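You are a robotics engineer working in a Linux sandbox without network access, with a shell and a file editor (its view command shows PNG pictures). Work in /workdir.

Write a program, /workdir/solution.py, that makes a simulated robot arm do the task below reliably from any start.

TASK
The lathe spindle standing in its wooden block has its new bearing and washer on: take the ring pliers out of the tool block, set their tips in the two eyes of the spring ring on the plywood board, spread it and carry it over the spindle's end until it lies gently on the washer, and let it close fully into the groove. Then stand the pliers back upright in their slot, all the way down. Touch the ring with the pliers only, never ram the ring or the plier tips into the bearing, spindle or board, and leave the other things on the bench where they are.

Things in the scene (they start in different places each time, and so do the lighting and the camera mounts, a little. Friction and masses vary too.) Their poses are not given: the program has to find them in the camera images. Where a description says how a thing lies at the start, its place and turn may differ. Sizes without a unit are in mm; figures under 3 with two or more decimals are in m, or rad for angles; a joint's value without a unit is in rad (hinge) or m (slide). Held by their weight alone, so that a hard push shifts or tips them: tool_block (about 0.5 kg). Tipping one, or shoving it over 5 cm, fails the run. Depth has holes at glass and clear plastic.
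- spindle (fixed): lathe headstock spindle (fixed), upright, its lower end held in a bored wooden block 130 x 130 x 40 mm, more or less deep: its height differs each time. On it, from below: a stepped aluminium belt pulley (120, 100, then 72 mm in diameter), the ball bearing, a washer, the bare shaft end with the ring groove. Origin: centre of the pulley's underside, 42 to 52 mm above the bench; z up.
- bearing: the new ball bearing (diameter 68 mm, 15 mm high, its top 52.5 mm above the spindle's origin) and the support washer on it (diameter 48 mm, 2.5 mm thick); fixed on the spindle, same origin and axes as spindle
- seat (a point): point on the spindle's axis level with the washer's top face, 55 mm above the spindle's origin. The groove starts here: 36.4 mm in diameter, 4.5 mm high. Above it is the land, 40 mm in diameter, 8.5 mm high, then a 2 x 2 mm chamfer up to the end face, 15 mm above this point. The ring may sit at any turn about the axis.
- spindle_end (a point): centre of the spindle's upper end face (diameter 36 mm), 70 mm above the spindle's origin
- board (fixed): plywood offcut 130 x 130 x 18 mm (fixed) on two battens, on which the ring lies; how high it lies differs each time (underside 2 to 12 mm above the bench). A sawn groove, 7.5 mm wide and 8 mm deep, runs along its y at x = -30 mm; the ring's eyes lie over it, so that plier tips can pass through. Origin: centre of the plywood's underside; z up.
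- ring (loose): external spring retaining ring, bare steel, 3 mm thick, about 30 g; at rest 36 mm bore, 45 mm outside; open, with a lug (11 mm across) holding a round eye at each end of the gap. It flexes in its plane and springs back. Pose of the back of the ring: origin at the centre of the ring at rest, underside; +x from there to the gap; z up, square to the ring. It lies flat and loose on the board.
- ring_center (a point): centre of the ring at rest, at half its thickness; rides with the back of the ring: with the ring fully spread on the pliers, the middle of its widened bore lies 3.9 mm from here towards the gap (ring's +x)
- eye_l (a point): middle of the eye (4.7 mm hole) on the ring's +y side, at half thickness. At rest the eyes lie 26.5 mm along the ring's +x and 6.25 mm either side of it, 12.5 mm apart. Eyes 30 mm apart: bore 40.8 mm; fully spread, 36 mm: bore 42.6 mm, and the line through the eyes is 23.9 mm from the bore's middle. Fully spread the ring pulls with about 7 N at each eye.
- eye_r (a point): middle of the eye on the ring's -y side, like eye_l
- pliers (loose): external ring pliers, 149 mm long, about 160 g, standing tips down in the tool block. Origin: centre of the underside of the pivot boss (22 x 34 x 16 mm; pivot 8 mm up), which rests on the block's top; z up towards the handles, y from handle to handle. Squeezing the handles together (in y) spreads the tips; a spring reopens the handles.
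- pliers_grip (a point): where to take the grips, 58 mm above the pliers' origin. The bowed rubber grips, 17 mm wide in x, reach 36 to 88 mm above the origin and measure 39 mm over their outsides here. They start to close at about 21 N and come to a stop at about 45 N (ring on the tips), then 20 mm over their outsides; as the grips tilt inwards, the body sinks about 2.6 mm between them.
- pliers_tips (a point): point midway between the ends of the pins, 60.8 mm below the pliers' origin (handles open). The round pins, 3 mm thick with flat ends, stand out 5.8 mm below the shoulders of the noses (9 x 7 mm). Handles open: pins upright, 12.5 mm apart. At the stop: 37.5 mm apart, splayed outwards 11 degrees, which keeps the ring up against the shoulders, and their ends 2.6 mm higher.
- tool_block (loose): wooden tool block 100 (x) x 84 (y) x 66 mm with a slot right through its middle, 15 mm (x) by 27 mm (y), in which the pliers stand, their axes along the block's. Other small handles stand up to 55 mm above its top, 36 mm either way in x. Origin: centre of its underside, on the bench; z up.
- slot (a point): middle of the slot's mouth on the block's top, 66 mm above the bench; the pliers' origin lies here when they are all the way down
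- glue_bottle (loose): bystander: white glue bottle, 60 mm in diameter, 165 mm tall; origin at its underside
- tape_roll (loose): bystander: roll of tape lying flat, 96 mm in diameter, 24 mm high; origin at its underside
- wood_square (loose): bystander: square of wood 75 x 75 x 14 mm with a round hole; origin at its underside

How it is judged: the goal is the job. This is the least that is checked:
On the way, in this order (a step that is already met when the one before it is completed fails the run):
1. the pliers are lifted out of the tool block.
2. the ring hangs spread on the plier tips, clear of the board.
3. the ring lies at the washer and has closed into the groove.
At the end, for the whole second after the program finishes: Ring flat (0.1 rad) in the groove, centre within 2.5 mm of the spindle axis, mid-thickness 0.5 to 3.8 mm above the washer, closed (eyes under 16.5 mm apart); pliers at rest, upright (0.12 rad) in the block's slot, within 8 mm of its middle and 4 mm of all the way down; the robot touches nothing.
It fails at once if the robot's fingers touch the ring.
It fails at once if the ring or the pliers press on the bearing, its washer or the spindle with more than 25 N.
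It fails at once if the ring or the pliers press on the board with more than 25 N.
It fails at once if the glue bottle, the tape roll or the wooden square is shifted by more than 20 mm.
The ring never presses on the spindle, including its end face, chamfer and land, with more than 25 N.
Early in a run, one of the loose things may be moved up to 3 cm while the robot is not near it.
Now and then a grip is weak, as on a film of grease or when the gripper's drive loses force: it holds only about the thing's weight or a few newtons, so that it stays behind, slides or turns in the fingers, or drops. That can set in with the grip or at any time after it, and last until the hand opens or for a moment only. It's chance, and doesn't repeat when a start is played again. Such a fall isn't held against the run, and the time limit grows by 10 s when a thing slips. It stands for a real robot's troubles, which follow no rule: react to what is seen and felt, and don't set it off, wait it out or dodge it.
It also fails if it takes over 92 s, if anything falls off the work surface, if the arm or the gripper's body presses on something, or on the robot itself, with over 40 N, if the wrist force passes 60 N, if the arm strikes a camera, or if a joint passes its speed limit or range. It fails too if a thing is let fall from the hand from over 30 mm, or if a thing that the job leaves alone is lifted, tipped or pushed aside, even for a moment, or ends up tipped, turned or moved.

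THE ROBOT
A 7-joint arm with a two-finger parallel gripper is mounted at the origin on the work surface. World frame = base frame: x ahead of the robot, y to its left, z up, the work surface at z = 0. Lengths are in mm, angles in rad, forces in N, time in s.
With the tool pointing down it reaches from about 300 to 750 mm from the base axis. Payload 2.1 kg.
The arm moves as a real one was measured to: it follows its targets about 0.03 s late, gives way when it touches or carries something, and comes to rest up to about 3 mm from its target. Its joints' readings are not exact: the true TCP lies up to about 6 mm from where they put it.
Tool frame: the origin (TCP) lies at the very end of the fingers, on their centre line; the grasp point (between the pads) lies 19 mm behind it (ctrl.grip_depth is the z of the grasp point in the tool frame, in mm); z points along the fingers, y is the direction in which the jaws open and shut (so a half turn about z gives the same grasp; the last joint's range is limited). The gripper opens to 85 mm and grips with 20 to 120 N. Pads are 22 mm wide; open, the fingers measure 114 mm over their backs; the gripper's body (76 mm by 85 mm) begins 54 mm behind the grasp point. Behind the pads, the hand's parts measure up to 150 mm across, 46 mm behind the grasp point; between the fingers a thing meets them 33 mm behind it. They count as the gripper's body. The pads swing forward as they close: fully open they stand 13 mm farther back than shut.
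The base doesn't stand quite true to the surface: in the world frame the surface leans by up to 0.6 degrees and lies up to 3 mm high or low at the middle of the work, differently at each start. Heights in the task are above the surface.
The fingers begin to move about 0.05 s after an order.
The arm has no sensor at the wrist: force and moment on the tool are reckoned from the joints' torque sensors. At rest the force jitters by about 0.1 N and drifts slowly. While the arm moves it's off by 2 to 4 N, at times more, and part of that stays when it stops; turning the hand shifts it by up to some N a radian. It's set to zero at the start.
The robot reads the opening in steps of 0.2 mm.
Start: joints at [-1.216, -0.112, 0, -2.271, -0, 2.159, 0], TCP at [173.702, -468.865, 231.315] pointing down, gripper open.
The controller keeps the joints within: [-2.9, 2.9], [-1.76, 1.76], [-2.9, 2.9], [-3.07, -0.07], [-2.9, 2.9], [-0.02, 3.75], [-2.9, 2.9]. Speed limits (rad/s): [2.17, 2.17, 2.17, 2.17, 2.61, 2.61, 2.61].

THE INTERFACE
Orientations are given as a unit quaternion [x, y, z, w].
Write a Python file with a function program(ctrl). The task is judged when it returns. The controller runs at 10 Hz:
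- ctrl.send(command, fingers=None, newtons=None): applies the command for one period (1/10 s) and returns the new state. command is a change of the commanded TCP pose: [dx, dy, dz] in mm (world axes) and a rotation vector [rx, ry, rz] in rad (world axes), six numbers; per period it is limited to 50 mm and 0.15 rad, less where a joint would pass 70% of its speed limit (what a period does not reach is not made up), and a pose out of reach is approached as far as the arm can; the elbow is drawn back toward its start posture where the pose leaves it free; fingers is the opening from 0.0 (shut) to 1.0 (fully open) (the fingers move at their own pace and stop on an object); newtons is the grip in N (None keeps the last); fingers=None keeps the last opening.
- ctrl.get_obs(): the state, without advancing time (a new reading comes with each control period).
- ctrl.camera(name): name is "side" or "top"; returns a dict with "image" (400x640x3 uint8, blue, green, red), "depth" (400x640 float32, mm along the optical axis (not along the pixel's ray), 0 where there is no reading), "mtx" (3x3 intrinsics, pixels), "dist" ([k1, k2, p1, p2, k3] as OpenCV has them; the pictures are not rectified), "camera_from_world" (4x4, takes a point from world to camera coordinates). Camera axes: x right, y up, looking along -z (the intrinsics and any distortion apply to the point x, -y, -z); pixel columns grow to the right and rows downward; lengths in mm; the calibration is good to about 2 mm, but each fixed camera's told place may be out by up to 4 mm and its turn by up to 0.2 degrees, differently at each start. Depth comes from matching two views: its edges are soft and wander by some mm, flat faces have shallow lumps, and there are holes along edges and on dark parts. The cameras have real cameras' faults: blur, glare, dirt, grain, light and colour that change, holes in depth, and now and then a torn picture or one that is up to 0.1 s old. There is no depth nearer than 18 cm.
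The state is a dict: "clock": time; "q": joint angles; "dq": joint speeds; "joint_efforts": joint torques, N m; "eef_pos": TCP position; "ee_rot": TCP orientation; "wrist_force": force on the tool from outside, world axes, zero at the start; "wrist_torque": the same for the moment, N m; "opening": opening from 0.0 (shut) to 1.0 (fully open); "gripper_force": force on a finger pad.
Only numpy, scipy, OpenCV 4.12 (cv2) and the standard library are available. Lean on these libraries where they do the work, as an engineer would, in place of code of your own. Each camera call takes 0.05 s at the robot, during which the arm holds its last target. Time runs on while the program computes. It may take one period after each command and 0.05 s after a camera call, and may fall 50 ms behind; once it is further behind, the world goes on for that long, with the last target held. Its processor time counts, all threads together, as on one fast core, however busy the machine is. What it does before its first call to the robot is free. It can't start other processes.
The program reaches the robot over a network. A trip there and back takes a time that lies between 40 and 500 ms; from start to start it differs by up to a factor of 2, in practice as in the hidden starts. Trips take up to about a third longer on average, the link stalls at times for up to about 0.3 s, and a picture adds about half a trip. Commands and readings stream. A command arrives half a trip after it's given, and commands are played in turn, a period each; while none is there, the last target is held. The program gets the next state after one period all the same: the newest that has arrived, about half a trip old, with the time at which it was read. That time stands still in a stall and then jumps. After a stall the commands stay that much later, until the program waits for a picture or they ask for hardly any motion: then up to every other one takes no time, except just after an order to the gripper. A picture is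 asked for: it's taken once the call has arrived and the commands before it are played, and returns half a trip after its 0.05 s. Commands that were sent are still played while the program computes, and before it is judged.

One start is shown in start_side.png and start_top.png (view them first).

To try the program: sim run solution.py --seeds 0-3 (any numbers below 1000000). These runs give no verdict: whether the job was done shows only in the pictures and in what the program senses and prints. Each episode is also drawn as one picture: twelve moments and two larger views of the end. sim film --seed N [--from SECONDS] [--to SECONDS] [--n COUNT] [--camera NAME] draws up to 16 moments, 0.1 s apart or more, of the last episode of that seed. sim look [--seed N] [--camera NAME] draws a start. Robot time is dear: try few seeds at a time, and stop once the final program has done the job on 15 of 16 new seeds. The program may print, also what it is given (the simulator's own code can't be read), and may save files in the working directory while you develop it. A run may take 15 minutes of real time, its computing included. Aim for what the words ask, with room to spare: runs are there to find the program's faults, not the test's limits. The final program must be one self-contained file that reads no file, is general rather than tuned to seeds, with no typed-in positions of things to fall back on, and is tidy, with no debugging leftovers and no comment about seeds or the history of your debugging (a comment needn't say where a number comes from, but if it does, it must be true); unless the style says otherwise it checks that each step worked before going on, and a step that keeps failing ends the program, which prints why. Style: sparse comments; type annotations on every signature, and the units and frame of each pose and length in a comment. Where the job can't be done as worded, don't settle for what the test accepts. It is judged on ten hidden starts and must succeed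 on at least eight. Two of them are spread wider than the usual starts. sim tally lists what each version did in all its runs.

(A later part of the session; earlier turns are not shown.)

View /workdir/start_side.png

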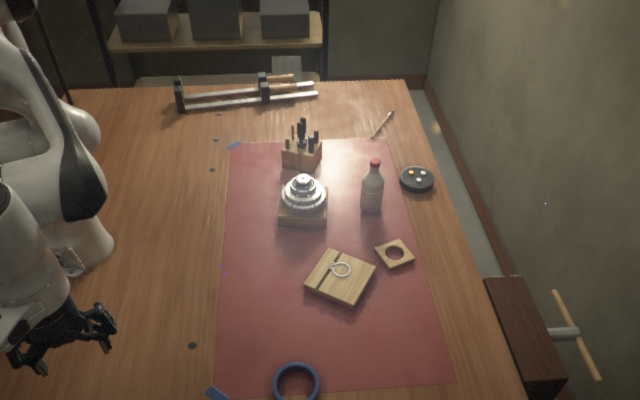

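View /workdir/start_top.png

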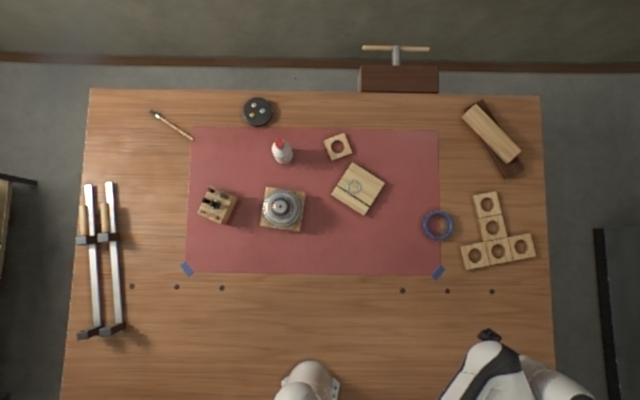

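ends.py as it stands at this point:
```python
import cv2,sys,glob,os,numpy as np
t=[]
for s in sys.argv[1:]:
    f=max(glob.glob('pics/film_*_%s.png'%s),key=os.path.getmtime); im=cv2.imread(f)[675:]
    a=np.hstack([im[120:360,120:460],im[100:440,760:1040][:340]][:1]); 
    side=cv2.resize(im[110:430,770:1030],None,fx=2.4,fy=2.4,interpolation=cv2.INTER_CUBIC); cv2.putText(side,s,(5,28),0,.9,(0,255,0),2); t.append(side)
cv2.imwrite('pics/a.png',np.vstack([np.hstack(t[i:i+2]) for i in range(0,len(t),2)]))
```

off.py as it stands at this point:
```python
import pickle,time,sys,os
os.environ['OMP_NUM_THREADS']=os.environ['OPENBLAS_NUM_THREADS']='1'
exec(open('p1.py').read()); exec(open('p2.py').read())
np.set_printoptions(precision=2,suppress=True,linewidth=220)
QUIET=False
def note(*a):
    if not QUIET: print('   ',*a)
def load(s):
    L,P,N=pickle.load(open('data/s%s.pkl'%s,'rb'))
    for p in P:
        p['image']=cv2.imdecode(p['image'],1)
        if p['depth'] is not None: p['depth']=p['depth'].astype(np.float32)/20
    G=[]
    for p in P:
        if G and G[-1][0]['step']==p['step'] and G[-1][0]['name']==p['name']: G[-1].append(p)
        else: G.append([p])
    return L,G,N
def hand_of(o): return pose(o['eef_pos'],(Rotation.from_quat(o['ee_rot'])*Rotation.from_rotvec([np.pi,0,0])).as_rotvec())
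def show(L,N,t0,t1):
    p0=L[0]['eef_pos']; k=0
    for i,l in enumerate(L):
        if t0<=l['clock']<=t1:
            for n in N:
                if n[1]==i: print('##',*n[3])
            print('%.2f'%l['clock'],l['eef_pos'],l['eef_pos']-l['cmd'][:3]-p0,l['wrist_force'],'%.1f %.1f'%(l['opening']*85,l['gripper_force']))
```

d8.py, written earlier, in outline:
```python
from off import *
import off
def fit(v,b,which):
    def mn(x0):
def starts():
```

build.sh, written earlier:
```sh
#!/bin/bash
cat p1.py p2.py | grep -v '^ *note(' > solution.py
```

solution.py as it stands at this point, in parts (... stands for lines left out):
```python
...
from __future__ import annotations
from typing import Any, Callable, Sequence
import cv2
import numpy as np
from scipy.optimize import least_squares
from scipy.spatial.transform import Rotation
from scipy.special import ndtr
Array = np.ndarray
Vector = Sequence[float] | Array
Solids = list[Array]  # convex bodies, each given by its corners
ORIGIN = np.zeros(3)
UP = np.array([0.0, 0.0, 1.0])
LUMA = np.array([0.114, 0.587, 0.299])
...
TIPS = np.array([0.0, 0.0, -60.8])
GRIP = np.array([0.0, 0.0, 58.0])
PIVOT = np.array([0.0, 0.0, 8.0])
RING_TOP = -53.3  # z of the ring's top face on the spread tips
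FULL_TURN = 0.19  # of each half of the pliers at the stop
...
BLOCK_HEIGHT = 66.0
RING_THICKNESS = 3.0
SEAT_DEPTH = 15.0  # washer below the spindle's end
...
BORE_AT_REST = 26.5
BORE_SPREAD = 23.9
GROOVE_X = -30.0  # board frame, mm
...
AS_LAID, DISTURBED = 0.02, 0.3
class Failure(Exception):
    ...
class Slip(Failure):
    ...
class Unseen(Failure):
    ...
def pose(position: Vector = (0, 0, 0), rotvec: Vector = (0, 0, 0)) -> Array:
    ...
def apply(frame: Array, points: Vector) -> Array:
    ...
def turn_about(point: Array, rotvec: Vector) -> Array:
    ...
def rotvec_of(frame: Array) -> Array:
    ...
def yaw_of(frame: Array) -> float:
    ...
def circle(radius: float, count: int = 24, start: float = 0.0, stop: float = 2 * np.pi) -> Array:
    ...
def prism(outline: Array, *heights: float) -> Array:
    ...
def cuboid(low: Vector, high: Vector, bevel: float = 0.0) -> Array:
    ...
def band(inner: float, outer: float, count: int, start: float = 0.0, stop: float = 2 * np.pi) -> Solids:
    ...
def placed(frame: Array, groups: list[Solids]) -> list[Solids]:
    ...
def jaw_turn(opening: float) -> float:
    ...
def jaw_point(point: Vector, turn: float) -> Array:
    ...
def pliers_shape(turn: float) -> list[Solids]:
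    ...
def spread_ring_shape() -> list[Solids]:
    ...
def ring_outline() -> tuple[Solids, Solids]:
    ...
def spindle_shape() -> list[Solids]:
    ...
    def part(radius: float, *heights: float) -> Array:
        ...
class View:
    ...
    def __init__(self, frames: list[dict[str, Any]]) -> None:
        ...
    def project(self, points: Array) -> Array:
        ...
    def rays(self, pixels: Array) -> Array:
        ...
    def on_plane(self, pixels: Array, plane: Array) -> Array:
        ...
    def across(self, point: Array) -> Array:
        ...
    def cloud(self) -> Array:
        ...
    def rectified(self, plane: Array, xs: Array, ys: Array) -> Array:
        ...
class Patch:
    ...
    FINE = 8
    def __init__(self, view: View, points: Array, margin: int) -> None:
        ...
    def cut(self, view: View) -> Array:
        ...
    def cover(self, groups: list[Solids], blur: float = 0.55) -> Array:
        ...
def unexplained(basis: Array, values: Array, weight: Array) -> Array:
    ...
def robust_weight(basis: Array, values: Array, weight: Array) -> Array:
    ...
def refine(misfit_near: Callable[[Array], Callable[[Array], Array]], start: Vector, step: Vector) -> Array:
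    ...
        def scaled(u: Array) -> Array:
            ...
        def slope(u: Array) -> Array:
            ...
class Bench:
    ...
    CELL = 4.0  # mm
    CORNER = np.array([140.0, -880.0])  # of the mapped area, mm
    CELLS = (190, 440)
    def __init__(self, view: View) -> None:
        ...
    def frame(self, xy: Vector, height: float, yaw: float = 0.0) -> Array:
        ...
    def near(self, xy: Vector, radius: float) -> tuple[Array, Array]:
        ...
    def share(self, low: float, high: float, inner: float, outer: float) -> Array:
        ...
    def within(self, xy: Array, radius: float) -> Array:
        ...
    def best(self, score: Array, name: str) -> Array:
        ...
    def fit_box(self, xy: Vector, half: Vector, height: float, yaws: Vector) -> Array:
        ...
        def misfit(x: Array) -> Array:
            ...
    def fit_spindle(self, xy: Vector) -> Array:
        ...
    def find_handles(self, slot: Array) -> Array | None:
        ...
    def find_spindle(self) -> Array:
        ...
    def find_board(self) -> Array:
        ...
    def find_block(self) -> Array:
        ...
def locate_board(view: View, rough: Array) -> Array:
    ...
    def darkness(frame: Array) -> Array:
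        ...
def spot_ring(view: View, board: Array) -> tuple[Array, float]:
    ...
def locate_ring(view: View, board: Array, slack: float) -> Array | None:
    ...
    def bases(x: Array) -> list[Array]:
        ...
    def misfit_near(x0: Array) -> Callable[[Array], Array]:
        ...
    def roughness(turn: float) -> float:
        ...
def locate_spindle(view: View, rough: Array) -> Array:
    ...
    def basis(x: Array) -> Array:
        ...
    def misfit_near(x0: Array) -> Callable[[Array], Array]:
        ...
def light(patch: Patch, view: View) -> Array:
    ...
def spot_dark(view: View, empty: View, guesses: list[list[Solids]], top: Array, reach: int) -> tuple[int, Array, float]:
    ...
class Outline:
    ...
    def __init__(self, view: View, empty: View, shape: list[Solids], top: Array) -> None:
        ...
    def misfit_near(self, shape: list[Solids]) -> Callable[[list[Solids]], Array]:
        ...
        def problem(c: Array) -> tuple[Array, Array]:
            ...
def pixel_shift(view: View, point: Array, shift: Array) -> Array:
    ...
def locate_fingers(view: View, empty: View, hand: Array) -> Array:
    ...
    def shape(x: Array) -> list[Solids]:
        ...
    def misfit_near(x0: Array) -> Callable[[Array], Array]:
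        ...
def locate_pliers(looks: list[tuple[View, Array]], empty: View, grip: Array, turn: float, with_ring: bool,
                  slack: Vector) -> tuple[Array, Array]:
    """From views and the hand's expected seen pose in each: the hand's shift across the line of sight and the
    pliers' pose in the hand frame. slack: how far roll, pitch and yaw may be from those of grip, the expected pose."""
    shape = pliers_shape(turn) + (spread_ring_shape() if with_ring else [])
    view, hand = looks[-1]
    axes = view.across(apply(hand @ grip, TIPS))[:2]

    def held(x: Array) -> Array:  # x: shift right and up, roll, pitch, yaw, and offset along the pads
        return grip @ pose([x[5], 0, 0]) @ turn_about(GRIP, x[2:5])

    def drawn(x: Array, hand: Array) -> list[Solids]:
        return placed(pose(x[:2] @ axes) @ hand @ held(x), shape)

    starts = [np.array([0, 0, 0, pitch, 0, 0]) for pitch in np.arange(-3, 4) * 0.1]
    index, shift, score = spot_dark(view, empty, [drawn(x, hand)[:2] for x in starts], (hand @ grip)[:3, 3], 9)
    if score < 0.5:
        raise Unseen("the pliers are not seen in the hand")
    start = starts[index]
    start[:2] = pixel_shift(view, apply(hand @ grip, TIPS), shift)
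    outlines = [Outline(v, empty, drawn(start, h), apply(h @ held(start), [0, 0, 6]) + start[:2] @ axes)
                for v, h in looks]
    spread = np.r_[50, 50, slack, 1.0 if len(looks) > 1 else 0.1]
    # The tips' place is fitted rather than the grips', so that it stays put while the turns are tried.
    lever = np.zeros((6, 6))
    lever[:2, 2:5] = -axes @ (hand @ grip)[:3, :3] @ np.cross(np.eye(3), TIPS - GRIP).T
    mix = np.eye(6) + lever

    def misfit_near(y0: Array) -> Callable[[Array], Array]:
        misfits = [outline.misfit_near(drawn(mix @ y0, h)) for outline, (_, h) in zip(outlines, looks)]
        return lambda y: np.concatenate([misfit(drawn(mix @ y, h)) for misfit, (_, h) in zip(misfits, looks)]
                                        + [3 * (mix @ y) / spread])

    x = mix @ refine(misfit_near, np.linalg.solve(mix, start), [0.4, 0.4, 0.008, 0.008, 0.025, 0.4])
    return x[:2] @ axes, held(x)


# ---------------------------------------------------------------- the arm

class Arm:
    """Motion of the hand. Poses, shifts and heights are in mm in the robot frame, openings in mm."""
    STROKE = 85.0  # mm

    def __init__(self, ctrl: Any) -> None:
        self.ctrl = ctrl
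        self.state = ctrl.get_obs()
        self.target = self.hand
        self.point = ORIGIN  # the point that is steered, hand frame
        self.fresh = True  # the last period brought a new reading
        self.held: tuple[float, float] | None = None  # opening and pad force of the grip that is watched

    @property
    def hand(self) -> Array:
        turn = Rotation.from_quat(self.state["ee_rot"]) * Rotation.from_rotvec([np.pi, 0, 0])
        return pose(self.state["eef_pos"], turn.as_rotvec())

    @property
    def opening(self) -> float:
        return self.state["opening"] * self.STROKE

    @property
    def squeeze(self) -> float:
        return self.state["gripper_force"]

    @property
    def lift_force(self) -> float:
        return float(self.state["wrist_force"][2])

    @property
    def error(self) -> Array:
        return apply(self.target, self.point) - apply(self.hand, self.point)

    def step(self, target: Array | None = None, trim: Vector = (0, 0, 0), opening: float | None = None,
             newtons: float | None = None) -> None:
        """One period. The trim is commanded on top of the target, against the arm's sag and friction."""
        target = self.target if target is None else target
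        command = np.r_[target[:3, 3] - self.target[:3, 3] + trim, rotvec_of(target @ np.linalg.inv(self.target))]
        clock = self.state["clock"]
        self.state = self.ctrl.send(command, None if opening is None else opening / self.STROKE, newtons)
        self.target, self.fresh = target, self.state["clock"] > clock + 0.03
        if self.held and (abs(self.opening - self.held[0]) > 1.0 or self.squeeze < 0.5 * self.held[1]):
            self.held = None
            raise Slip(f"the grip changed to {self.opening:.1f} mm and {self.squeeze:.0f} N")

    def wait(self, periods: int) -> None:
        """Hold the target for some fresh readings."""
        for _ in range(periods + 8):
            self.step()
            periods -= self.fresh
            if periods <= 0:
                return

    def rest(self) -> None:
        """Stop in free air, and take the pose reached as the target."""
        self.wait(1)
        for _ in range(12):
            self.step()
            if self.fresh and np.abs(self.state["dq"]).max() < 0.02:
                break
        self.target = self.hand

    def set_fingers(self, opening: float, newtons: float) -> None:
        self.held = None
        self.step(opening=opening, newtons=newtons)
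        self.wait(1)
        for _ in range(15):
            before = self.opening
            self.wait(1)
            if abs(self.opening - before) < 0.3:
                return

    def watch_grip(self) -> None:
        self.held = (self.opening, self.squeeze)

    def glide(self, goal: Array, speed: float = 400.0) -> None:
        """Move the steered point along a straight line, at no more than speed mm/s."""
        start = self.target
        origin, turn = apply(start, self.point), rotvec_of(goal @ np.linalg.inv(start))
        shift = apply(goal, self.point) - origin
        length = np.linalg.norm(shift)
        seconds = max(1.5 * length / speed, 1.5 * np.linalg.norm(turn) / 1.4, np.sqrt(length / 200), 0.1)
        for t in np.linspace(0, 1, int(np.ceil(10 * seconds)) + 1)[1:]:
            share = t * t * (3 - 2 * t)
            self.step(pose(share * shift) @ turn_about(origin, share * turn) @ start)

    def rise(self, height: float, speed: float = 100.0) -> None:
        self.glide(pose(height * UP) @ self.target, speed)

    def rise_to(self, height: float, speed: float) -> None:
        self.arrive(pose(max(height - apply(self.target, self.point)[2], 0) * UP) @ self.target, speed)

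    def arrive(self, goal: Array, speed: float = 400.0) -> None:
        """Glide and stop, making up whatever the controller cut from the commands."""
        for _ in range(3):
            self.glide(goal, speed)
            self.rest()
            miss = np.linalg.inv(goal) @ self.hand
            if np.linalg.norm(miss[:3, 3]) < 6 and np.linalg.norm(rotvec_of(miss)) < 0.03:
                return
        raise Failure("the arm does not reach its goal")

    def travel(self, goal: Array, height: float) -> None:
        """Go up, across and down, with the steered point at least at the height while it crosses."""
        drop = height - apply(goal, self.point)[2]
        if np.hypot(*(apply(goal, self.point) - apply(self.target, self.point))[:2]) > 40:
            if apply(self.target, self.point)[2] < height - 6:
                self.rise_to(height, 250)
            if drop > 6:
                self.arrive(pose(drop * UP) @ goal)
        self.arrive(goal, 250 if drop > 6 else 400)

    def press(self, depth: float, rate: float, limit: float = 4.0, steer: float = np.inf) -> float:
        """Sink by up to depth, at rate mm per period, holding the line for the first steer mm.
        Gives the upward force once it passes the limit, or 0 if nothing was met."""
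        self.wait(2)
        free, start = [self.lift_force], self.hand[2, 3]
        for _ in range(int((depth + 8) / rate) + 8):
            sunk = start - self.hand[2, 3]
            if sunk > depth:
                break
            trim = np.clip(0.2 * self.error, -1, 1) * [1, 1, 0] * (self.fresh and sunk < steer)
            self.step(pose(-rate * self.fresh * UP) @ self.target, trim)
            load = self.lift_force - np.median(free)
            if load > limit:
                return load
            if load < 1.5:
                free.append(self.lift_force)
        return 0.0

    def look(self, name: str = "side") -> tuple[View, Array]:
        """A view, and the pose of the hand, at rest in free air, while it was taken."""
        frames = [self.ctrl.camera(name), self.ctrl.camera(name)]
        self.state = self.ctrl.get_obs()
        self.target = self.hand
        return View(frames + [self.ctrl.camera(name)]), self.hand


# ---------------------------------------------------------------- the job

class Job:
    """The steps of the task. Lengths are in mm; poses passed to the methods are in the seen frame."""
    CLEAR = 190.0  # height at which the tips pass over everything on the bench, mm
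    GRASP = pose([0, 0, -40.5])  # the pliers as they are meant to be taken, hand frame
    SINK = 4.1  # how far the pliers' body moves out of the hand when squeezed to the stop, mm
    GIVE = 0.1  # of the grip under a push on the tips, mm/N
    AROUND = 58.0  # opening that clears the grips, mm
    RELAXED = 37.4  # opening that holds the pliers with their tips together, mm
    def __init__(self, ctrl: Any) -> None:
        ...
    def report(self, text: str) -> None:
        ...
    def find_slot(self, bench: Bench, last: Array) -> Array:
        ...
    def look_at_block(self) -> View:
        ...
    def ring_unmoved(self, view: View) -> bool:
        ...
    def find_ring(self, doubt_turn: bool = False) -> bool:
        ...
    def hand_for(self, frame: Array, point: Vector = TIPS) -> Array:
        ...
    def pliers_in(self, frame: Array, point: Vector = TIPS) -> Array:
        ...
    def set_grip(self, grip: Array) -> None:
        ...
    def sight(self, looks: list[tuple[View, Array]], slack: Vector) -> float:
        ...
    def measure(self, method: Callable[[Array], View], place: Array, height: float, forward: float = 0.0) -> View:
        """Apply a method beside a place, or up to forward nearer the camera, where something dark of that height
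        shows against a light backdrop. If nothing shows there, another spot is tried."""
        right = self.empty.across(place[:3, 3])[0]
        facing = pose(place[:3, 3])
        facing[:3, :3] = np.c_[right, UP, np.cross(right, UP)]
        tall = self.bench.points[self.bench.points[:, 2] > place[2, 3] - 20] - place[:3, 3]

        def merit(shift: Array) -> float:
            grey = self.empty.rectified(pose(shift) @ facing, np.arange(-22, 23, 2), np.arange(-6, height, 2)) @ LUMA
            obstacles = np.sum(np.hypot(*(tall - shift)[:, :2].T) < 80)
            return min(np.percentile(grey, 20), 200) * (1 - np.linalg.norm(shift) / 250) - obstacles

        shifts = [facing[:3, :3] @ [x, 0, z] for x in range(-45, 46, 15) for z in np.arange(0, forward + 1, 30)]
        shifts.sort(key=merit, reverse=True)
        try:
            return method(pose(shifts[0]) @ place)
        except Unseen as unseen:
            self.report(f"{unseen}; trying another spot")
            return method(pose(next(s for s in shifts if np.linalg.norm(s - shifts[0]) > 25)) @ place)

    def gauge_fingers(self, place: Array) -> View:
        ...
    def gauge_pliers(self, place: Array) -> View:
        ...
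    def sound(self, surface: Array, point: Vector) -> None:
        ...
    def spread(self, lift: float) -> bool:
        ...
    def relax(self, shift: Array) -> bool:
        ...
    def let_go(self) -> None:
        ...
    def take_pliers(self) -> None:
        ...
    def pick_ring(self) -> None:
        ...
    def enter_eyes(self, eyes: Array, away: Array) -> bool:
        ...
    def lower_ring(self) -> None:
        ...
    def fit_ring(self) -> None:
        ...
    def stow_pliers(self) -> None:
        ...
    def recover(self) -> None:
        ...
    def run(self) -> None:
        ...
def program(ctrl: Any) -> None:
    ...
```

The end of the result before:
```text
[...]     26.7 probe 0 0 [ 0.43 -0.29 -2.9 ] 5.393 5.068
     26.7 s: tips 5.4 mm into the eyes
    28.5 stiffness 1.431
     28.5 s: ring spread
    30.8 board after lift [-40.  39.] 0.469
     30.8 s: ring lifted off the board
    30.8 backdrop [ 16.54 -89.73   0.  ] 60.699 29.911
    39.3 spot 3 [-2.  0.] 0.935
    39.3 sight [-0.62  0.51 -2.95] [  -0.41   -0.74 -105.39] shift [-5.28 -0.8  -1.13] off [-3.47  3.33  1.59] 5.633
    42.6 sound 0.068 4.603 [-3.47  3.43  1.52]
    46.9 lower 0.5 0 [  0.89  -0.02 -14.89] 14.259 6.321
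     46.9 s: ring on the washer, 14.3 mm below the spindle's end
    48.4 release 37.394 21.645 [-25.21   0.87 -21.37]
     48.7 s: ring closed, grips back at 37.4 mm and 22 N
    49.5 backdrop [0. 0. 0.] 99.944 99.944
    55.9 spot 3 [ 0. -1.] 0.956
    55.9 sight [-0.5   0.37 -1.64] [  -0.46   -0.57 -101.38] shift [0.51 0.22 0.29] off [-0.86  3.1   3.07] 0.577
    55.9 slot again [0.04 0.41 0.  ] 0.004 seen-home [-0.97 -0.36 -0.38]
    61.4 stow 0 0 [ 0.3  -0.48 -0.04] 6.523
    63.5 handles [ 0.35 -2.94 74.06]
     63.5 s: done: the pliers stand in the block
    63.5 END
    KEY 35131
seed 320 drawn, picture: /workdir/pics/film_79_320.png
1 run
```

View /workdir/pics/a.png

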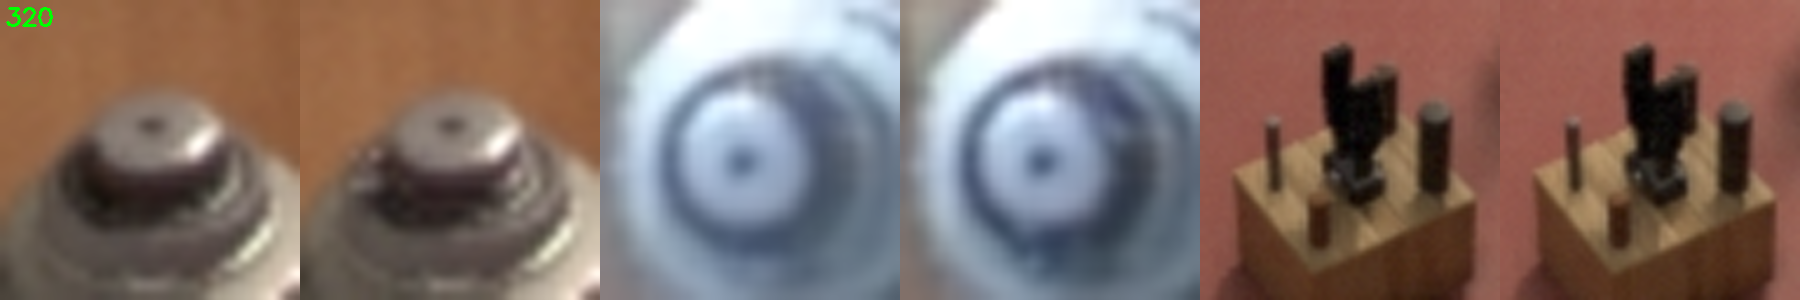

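```bash
cd /workdir && ./build.sh; awk 'length>120{print FNR": "$0}' solution.py; grep -c "note" solution.py; sim run solution.py --seeds 500-503 | tee final_log.txt | grep -v drawn; python3 ends.py 500 501 502 503
```

View /workdir/pics/a.png

```text
0
seed 500: ran (63.57 s, 0.69 s of it while the program computed)
  peaks (forces smoothed over 0.04 s; joint_speed as a share of its limit): {'wrist_N': 7.87, 'joint_speed': 0.7}
  printed:
     11.5 s: pliers lifted out, grips 38.1 mm apart
     26.2 s: tips 5.4 mm into the eyes
     28.0 s: ring spread
     30.4 s: ring lifted off the board
     45.2 s: ring on the washer, 14.6 mm below the spindle's end
     46.9 s: ring closed, grips back at 37.4 mm and 22 N
     62.1 s: done: the pliers stand in the block
seed 501: ran (64.13 s, 0.82 s of it while the program computed)
  peaks (forces smoothed over 0.04 s; joint_speed as a share of its limit): {'wrist_N': 9.96, 'joint_speed': 0.62}
  printed:
     12.5 s: pliers lifted out, grips 38.1 mm apart
     27.9 s: tips 5.6 mm into the eyes
     29.7 s: ring spread
     32.0 s: ring lifted off the board
     45.5 s: ring on the washer, 14.4 mm below the spindle's end
     47.3 s: ring closed, grips back at 37.4 mm and 22 N
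     62.6 s: done: the pliers stand in the block
seed 502: ran (65.44 s, 0.82 s of it while the program computed)
  peaks (forces smoothed over 0.04 s; joint_speed as a share of its limit): {'wrist_N': 10.69, 'joint_speed': 0.54}
  printed:
     11.6 s: pliers lifted out, grips 38.1 mm apart
     28.6 s: tips 4.7 mm into the eyes
     30.4 s: ring spread
     32.8 s: ring lifted off the board
     47.9 s: ring on the washer, 14.5 mm below the spindle's end
     49.6 s: ring closed, grips back at 37.4 mm and 23 N
     64.0 s: done: the pliers stand in the block
seed 503: ran (61.88 s, 0.56 s of it while the program computed)
  peaks (forces smoothed over 0.04 s; joint_speed as a share of its limit): {'wrist_N': 11.37, 'joint_speed': 0.69}
  printed:
     11.8 s: pliers lifted out, grips 38.1 mm apart
     27.2 s: tips 5.1 mm into the eyes
     29.0 s: ring spread
     31.3 s: ring lifted off the board
     45.8 s: ring on the washer, 15.0 mm below the spindle's end
     47.5 s: ring closed, grips back at 37.4 mm and 22 N
     60.4 s: done: the pliers stand in the block
4 run
```

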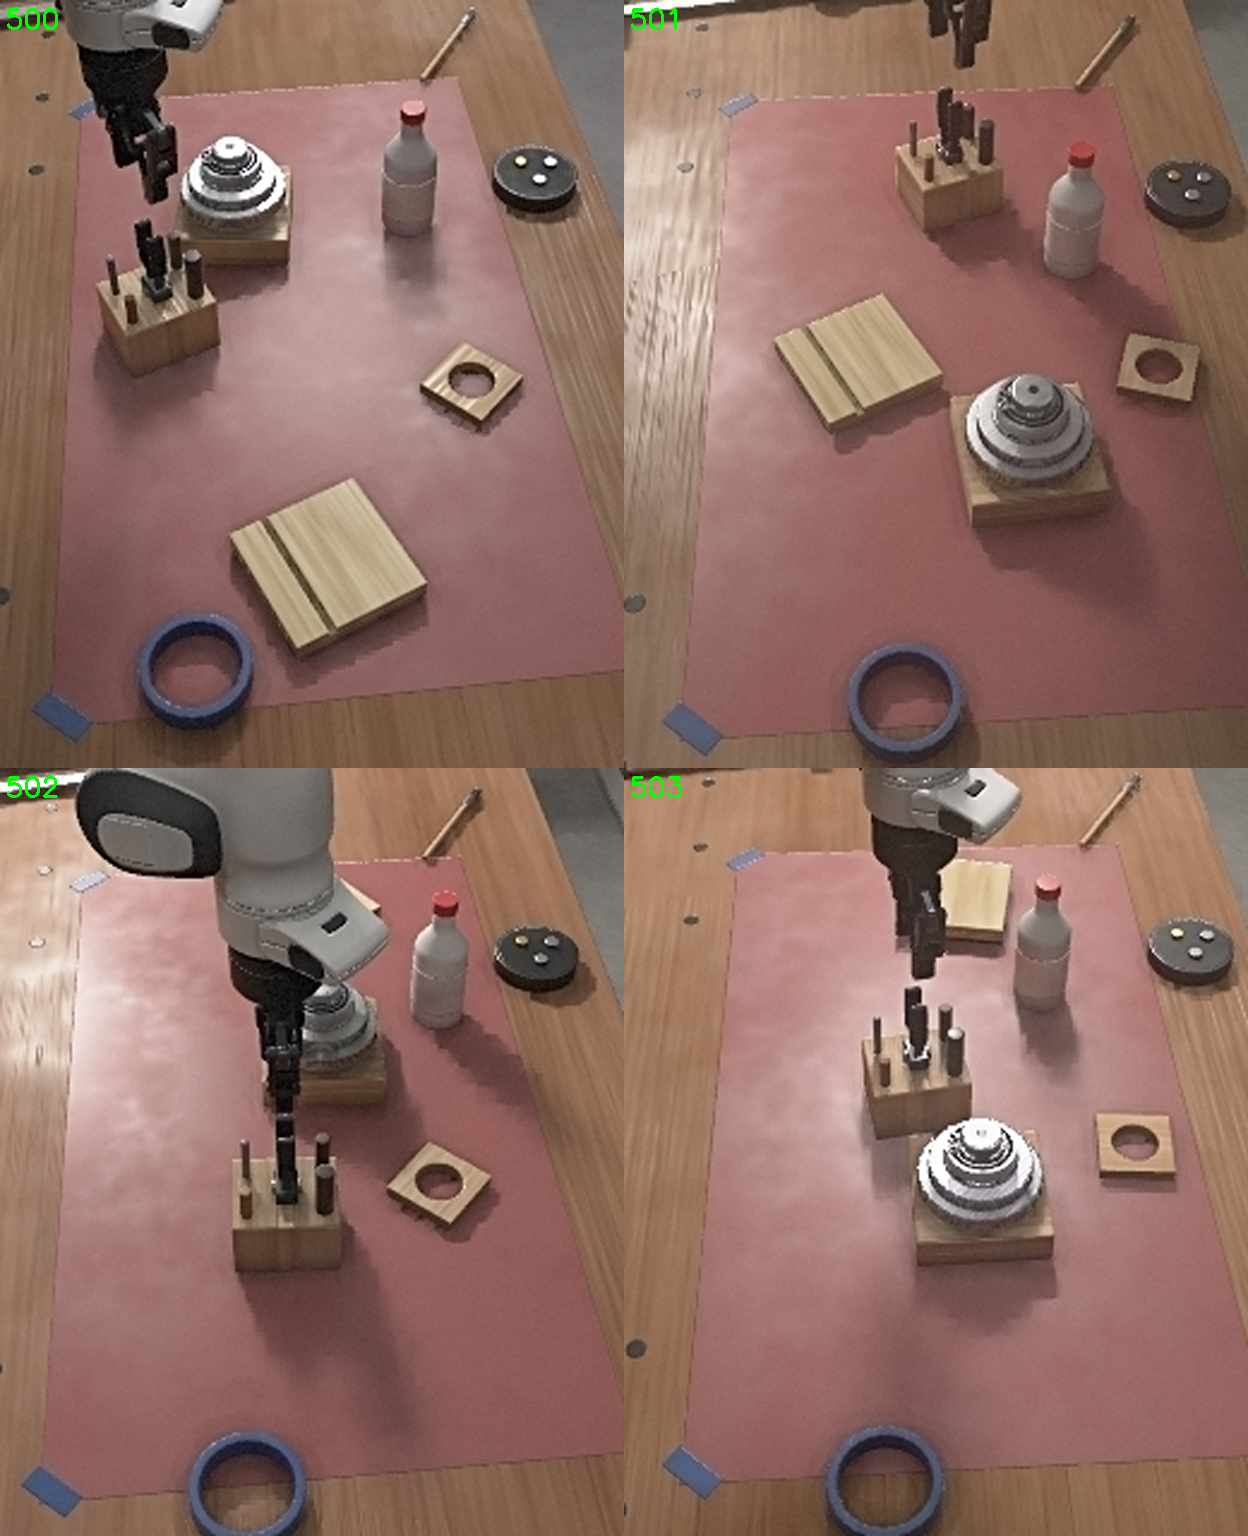

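```bash
cd /workdir && sim run solution.py --seeds 504-507 | tee -a final_log.txt | grep -v drawn; python3 ends.py 504 505 506 507
```

View /workdir/pics/a.png

```text
seed 504: ran (65.43 s, 0.67 s of it while the program computed)
  peaks (forces smoothed over 0.04 s; joint_speed as a share of its limit): {'wrist_N': 9.95, 'joint_speed': 0.7}
  printed:
     12.2 s: pliers lifted out, grips 38.1 mm apart
     27.3 s: tips 5.6 mm into the eyes
     29.1 s: ring spread
     31.3 s: ring lifted off the board
     47.9 s: ring on the washer, 15.1 mm below the spindle's end
     49.7 s: ring closed, grips back at 37.4 mm and 23 N
     63.9 s: done: the pliers stand in the block
seed 505: ran (67.39 s, 0.68 s of it while the program computed)
  peaks (forces smoothed over 0.04 s; joint_speed as a share of its limit): {'wrist_N': 7.24, 'joint_speed': 0.7}
  printed:
     12.7 s: pliers lifted out, grips 38.1 mm apart
     30.2 s: tips 5.6 mm into the eyes
     32.0 s: ring spread
     34.4 s: ring lifted off the board
     48.4 s: ring on the washer, 14.4 mm below the spindle's end
     50.1 s: ring closed, grips back at 37.4 mm and 22 N
     65.9 s: done: the pliers stand in the block
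seed 506: ran (70.68 s, 0.73 s of it while the program computed)
  peaks (forces smoothed over 0.04 s; joint_speed as a share of its limit): {'wrist_N': 9.86, 'joint_speed': 0.69}
  printed:
      9.7 s: trouble: the grip is 58.1 mm and 0 N
     18.5 s: pliers lifted out, grips 38.1 mm apart
     34.8 s: tips 5.8 mm into the eyes
     36.6 s: ring spread
     38.9 s: ring lifted off the board
     52.8 s: ring on the washer, 14.6 mm below the spindle's end
     54.6 s: ring closed, grips back at 37.4 mm and 22 N
     69.2 s: done: the pliers stand in the block
seed 507: ran (65.63 s, 0.57 s of it while the program computed)
  peaks (forces smoothed over 0.04 s; joint_speed as a share of its limit): {'wrist_N': 8.3, 'joint_speed': 0.59}
  printed:
     12.1 s: pliers lifted out, grips 38.1 mm apart
     27.7 s: tips 5.5 mm into the eyes
     29.5 s: ring spread
     31.8 s: ring lifted off the board
     48.0 s: ring on the washer, 14.3 mm below the spindle's end
     49.9 s: ring closed, grips back at 37.4 mm and 22 N
     64.1 s: done: the pliers stand in the block
4 run
```

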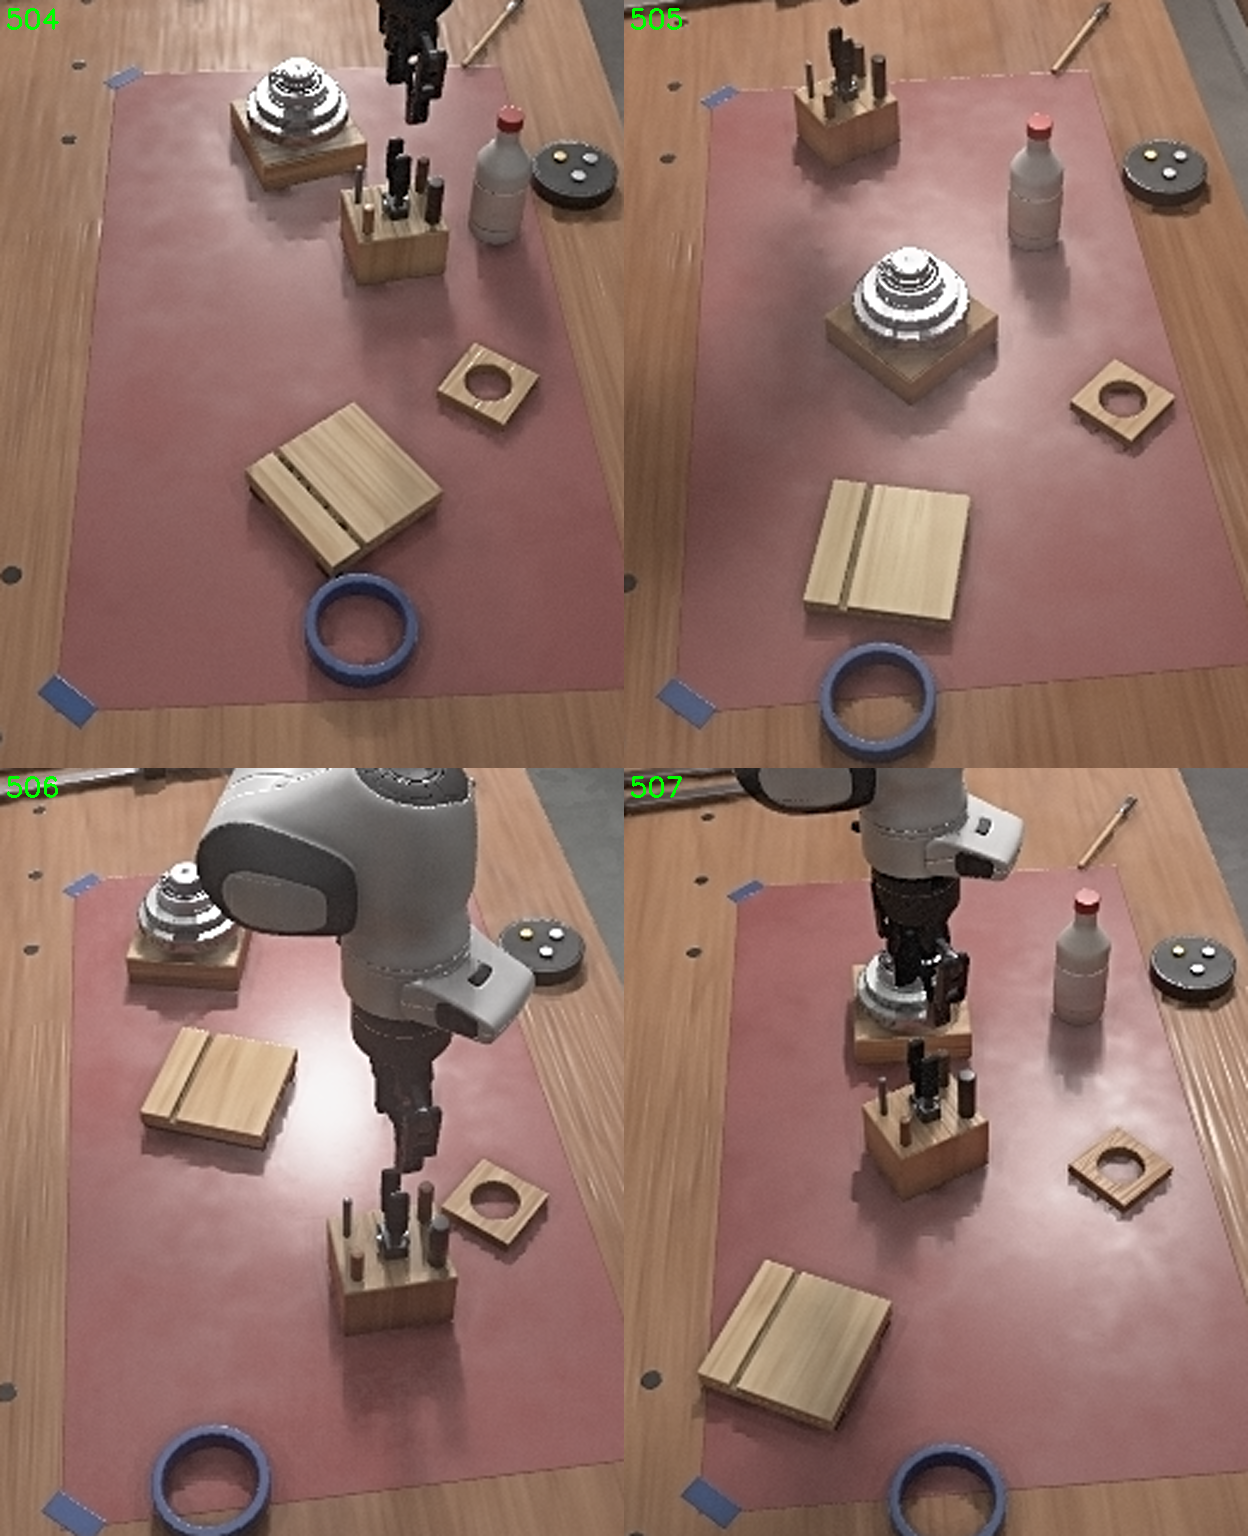

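```bash
cd /workdir && cat > d15.py <<'EOF'
from off import *
import off; off.QUIET=True
from d8 import starts
def gen():
    for s,v,t in starts(): yield s,t,v
    for sd in range(300,332):
        fr=pickle.load(open('data/g%d.pkl'%sd,'rb')); yield sd,View(fr[:3]),View(fr[3:6])
R=[];S=[]
for sd,t,v in gen():
    class A:
        def __init__(s,c): s.hand=np.eye(4); s.state={'clock':0}
        def look(s,n='side'): return (v if n=='side' else t),None
    off.Arm=A; j=Job(None)
    R.append([np.r_[p[:2,3],np.hypot(*p[:2,3]),yaw_of(p),v.project(p[:3,3])[1]] for p in (j.slot,j.board,j.end)]); o=[]
    for p0,h,f,ld in ((j.slot@pose(150*UP),20,0,0),(j.board@pose(35*UP),70,90,0),(j.end@pose([-12,0,50]),70,90,1),(j.slot@pose(125*UP),70,0,0)):
        j.loaded=ld; o.append(j.measure(lambda p:[np.hypot(*p[:2,3]),v.project(p[:3,3])[1]],p0,h,f))
    S.append(o)
R=np.array(R);S=np.array(S); print('x y r yaw row: slot, board, end');print(R.min(0));print(R.max(0)); print(S.min(0).T,S.max(0).T); print(v.eye)
EOF
python3 d15.py; python3 - <<'EOF'
import os,sys; os.chdir('/workdir'); sys.path.insert(0,'.')
from off import *
for sd in [1,2,3,4,5,6,7,10,11,12,103,200,202,313,320,401]:
    L,G,N=load(sd); q=np.array([l['q'] for l in L]); print(sd,q[:,6].min().round(2),q[:,6].max().round(2),q[:,3].max().round(2),end=' | ')
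EOF
```

```text
x y r yaw row: slot, board, end
[[ 405.43 -343.06  445.77   -0.51  138.42]
 [ 401.13 -365.5   465.51   -0.69  144.31]
 [ 402.66 -350.14  420.82   -0.    121.24]]
[[695.58 313.73 712.18   0.46 336.63]
 [692.11 365.72 723.12   0.63 353.08]
 [647.48 361.57 702.44   0.   323.39]]
[[401.01 465.3  409.07 401.14]
 [ 93.77 135.15 116.22 101.47]] [[725.97 714.61 691.32 725.79]
 [295.57 350.12 310.25 303.17]]
[ 531.17 -902.74  994.43]
1 -0.37 1.87 -1.51 | 2 -0.74 2.04 -1.75 | 3 -0.45 1.47 -1.87 | 4 -0.41 1.63 -1.4 | 5 -0.0 2.03 -1.83 | 6 -0.2 1.79 -1.54 | 7 -0.35 1.44 -1.67 | 10 -1.01 1.81 -1.53 | 11 -0.49 1.28 -1.62 | 12 -0.42 1.88 -1.37 | 103 -0.76 1.76 -1.24 | 200 -0.56 1.93 -1.43 | 202 -0.9 1.27 -1.87 | 313 -0.47 2.16 -1.54 | 320 -1.01 1.78 -1.38 | 401 -0.69 1.4 -1.19 |
```

```bash
cd /workdir && python3 - <<'EOF'
def edit(fn,pairs):
    p=open(fn).read()
    for a,b in pairs:
        assert p.count(a)==1,(a,p.count(a))
        p=p.replace(a,b)
    open(fn,'w').write(p)
p=open('p2.py').read()
def between(a,b): i=p.index(a); return p[i:p.index(b,i)]
edit('p2.py',[
('''        self.held = None
        self.step(opening=opening, newtons=newtons)''','''        """Order the fingers, and wait until they have got there or have stopped on something."""
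        self.held = None
        self.step(opening=opening, newtons=newtons)'''),
('''            if abs(self.opening - before) < 0.3:
''','''            there = abs(self.opening - opening) < 1.5 or (self.opening > opening and self.squeeze > 5)
            if there and abs(self.opening - before) < 0.3:
'''),
("    GRASP = pose","    REACH = 730.0  # from the base axis, with room to spare at that height, mm\n    GRASP = pose"),
(between("        tall = self.bench","        shifts = ["),'''        tall = self.bench.points[self.bench.points[:, 2] > place[2, 3] - 20]
        black = np.percentile(self.empty.image[::4, ::4] @ LUMA, 1)

        def merit(shift: Array) -> float:
            spot = place[:3, 3] + shift
            grey = self.empty.rectified(pose(shift) @ facing, np.arange(-22, 23, 2), np.arange(-6, height, 2)) @ LUMA
            contrast = min(np.percentile(grey, 20), 200) - black
            obstacles = np.sum(np.hypot(*(tall - spot)[:, :2].T) < (80 if self.loaded else 55))
            too_far = max(np.hypot(*spot[:2]) - self.REACH, 0)
            off_picture = max(self.empty.project(spot)[1] + 20 - len(self.empty.image), 0)
            return contrast * (1 - np.linalg.norm(shift) / 250) - obstacles - 10 * (too_far + off_picture)

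'''),
])
EOF
python3 d15.py | tail -4; ./build.sh; awk 'length>120{print FNR": "$0}' solution.py; sed -n '/^class Arm/,/^class Job/p' solution.py
```

```text
[[401.01 465.3  409.07 401.14]
 [ 93.77 135.15 116.22 101.47]] [[725.97 714.61 691.32 725.79]
 [295.57 350.12 310.25 303.17]]
[ 531.17 -902.74  994.43]
class Arm:
    """Motion of the hand. Poses, shifts and heights are in mm in the robot frame, openings in mm."""
    STROKE = 85.0  # mm

    def __init__(self, ctrl: Any) -> None:
        self.ctrl = ctrl
        self.state = ctrl.get_obs()
        self.target = self.hand
        self.point = ORIGIN  # the point that is steered, hand frame
        self.fresh = True  # the last period brought a new reading
        self.held: tuple[float, float] | None = None  # opening and pad force of the grip that is watched

    @property
    def hand(self) -> Array:
        turn = Rotation.from_quat(self.state["ee_rot"]) * Rotation.from_rotvec([np.pi, 0, 0])
        return pose(self.state["eef_pos"], turn.as_rotvec())

    @property
    def opening(self) -> float:
        return self.state["opening"] * self.STROKE

    @property
    def squeeze(self) -> float:
        return self.state["gripper_force"]

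    @property
    def lift_force(self) -> float:
        return float(self.state["wrist_force"][2])

    @property
    def error(self) -> Array:
        return apply(self.target, self.point) - apply(self.hand, self.point)

    def step(self, target: Array | None = None, trim: Vector = (0, 0, 0), opening: float | None = None,
             newtons: float | None = None) -> None:
        """One period. The trim is commanded on top of the target, against the arm's sag and friction."""
        target = self.target if target is None else target
        command = np.r_[target[:3, 3] - self.target[:3, 3] + trim, rotvec_of(target @ np.linalg.inv(self.target))]
        clock = self.state["clock"]
        self.state = self.ctrl.send(command, None if opening is None else opening / self.STROKE, newtons)
        self.target, self.fresh = target, self.state["clock"] > clock + 0.03
        if self.held and (abs(self.opening - self.held[0]) > 1.0 or self.squeeze < 0.5 * self.held[1]):
            self.held = None
            raise Slip(f"the grip changed to {self.opening:.1f} mm and {self.squeeze:.0f} N")

    def wait(self, periods: int) -> None:
        """Hold the target for some fresh readings."""
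        for _ in range(periods + 8):
            self.step()
            periods -= self.fresh
            if periods <= 0:
                return

    def rest(self) -> None:
        """Stop in free air, and take the pose reached as the target."""
        self.wait(1)
        for _ in range(12):
            self.step()
            if self.fresh and np.abs(self.state["dq"]).max() < 0.02:
                break
        self.target = self.hand

    def set_fingers(self, opening: float, newtons: float) -> None:
        """Order the fingers, and wait until they have got there or have stopped on something."""
        self.held = None
        self.step(opening=opening, newtons=newtons)
        self.wait(1)
        for _ in range(15):
            before = self.opening
            self.wait(1)
            there = abs(self.opening - opening) < 1.5 or (self.opening > opening and self.squeeze > 5)
            if there and abs(self.opening - before) < 0.3:
                return

    def watch_grip(self) -> None:
        self.held = (self.opening, self.squeeze)

    def glide(self, goal: Array, speed: float = 400.0) -> None:
        """Move the steered point along a straight line, at no more than speed mm/s."""
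        start = self.target
        origin, turn = apply(start, self.point), rotvec_of(goal @ np.linalg.inv(start))
        shift = apply(goal, self.point) - origin
        length = np.linalg.norm(shift)
        seconds = max(1.5 * length / speed, 1.5 * np.linalg.norm(turn) / 1.4, np.sqrt(length / 200), 0.1)
        for t in np.linspace(0, 1, int(np.ceil(10 * seconds)) + 1)[1:]:
            share = t * t * (3 - 2 * t)
            self.step(pose(share * shift) @ turn_about(origin, share * turn) @ start)

    def rise(self, height: float, speed: float = 100.0) -> None:
        self.glide(pose(height * UP) @ self.target, speed)

    def rise_to(self, height: float, speed: float) -> None:
        lack = height - apply(self.target, self.point)[2]
        if lack > 6:
            self.arrive(pose(lack * UP) @ self.target, speed)

    def arrive(self, goal: Array, speed: float = 400.0) -> None:
        """Glide and stop, making up whatever the controller cut from the commands."""
        for _ in range(3):
            self.glide(goal, speed)
            self.rest()
            miss = np.linalg.inv(goal) @ self.hand
            if np.linalg.norm(miss[:3, 3]) < 6 and np.linalg.norm(rotvec_of(miss)) < 0.03:
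                return
        raise Failure("the arm does not reach its goal")

    def travel(self, goal: Array, height: float) -> None:
        """Go up, across and down, with the steered point at least at the height while it crosses."""
        drop = height - apply(goal, self.point)[2]
        distance = np.hypot(*(apply(goal, self.point) - apply(self.target, self.point))[:2])
        if distance > 40:
            self.rise_to(height, 250)
        if distance > 110 and drop > 6:
            self.arrive(pose(drop * UP) @ goal)
        self.arrive(goal, 250 if drop > 6 else 400)

    def press(self, depth: float, rate: float, limit: float = 4.0, steer: float = np.inf) -> float:
        """Sink by up to depth, at rate mm per period, holding the line for the first steer mm.
        Gives the upward force once it passes the limit, or 0 if nothing was met."""
        self.wait(2)
        free, start = [self.lift_force], self.hand[2, 3]
        for _ in range(int((depth + 8) / rate) + 8):
            sunk = start - self.hand[2, 3]
            if sunk > depth:
                break
            trim = np.clip(0.2 * self.error, -1, 1) * [1, 1, 0] * (self.fresh and sunk < steer)
            self.step(pose(-rate * self.fresh * UP) @ self.target, trim)
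            load = self.lift_force - np.median(free)
            if load > limit:
                return load
            if load < 1.5:
                free.append(self.lift_force)
        return 0.0

    def look(self, name: str = "side") -> tuple[View, Array]:
        """A view, and the pose of the hand, at rest in free air, while it was taken."""
        frames = [self.ctrl.camera(name), self.ctrl.camera(name)]
        self.state = self.ctrl.get_obs()
        self.target = self.hand
        return View(frames + [self.ctrl.camera(name)]), self.hand


# ---------------------------------------------------------------- the job

class Job:
```

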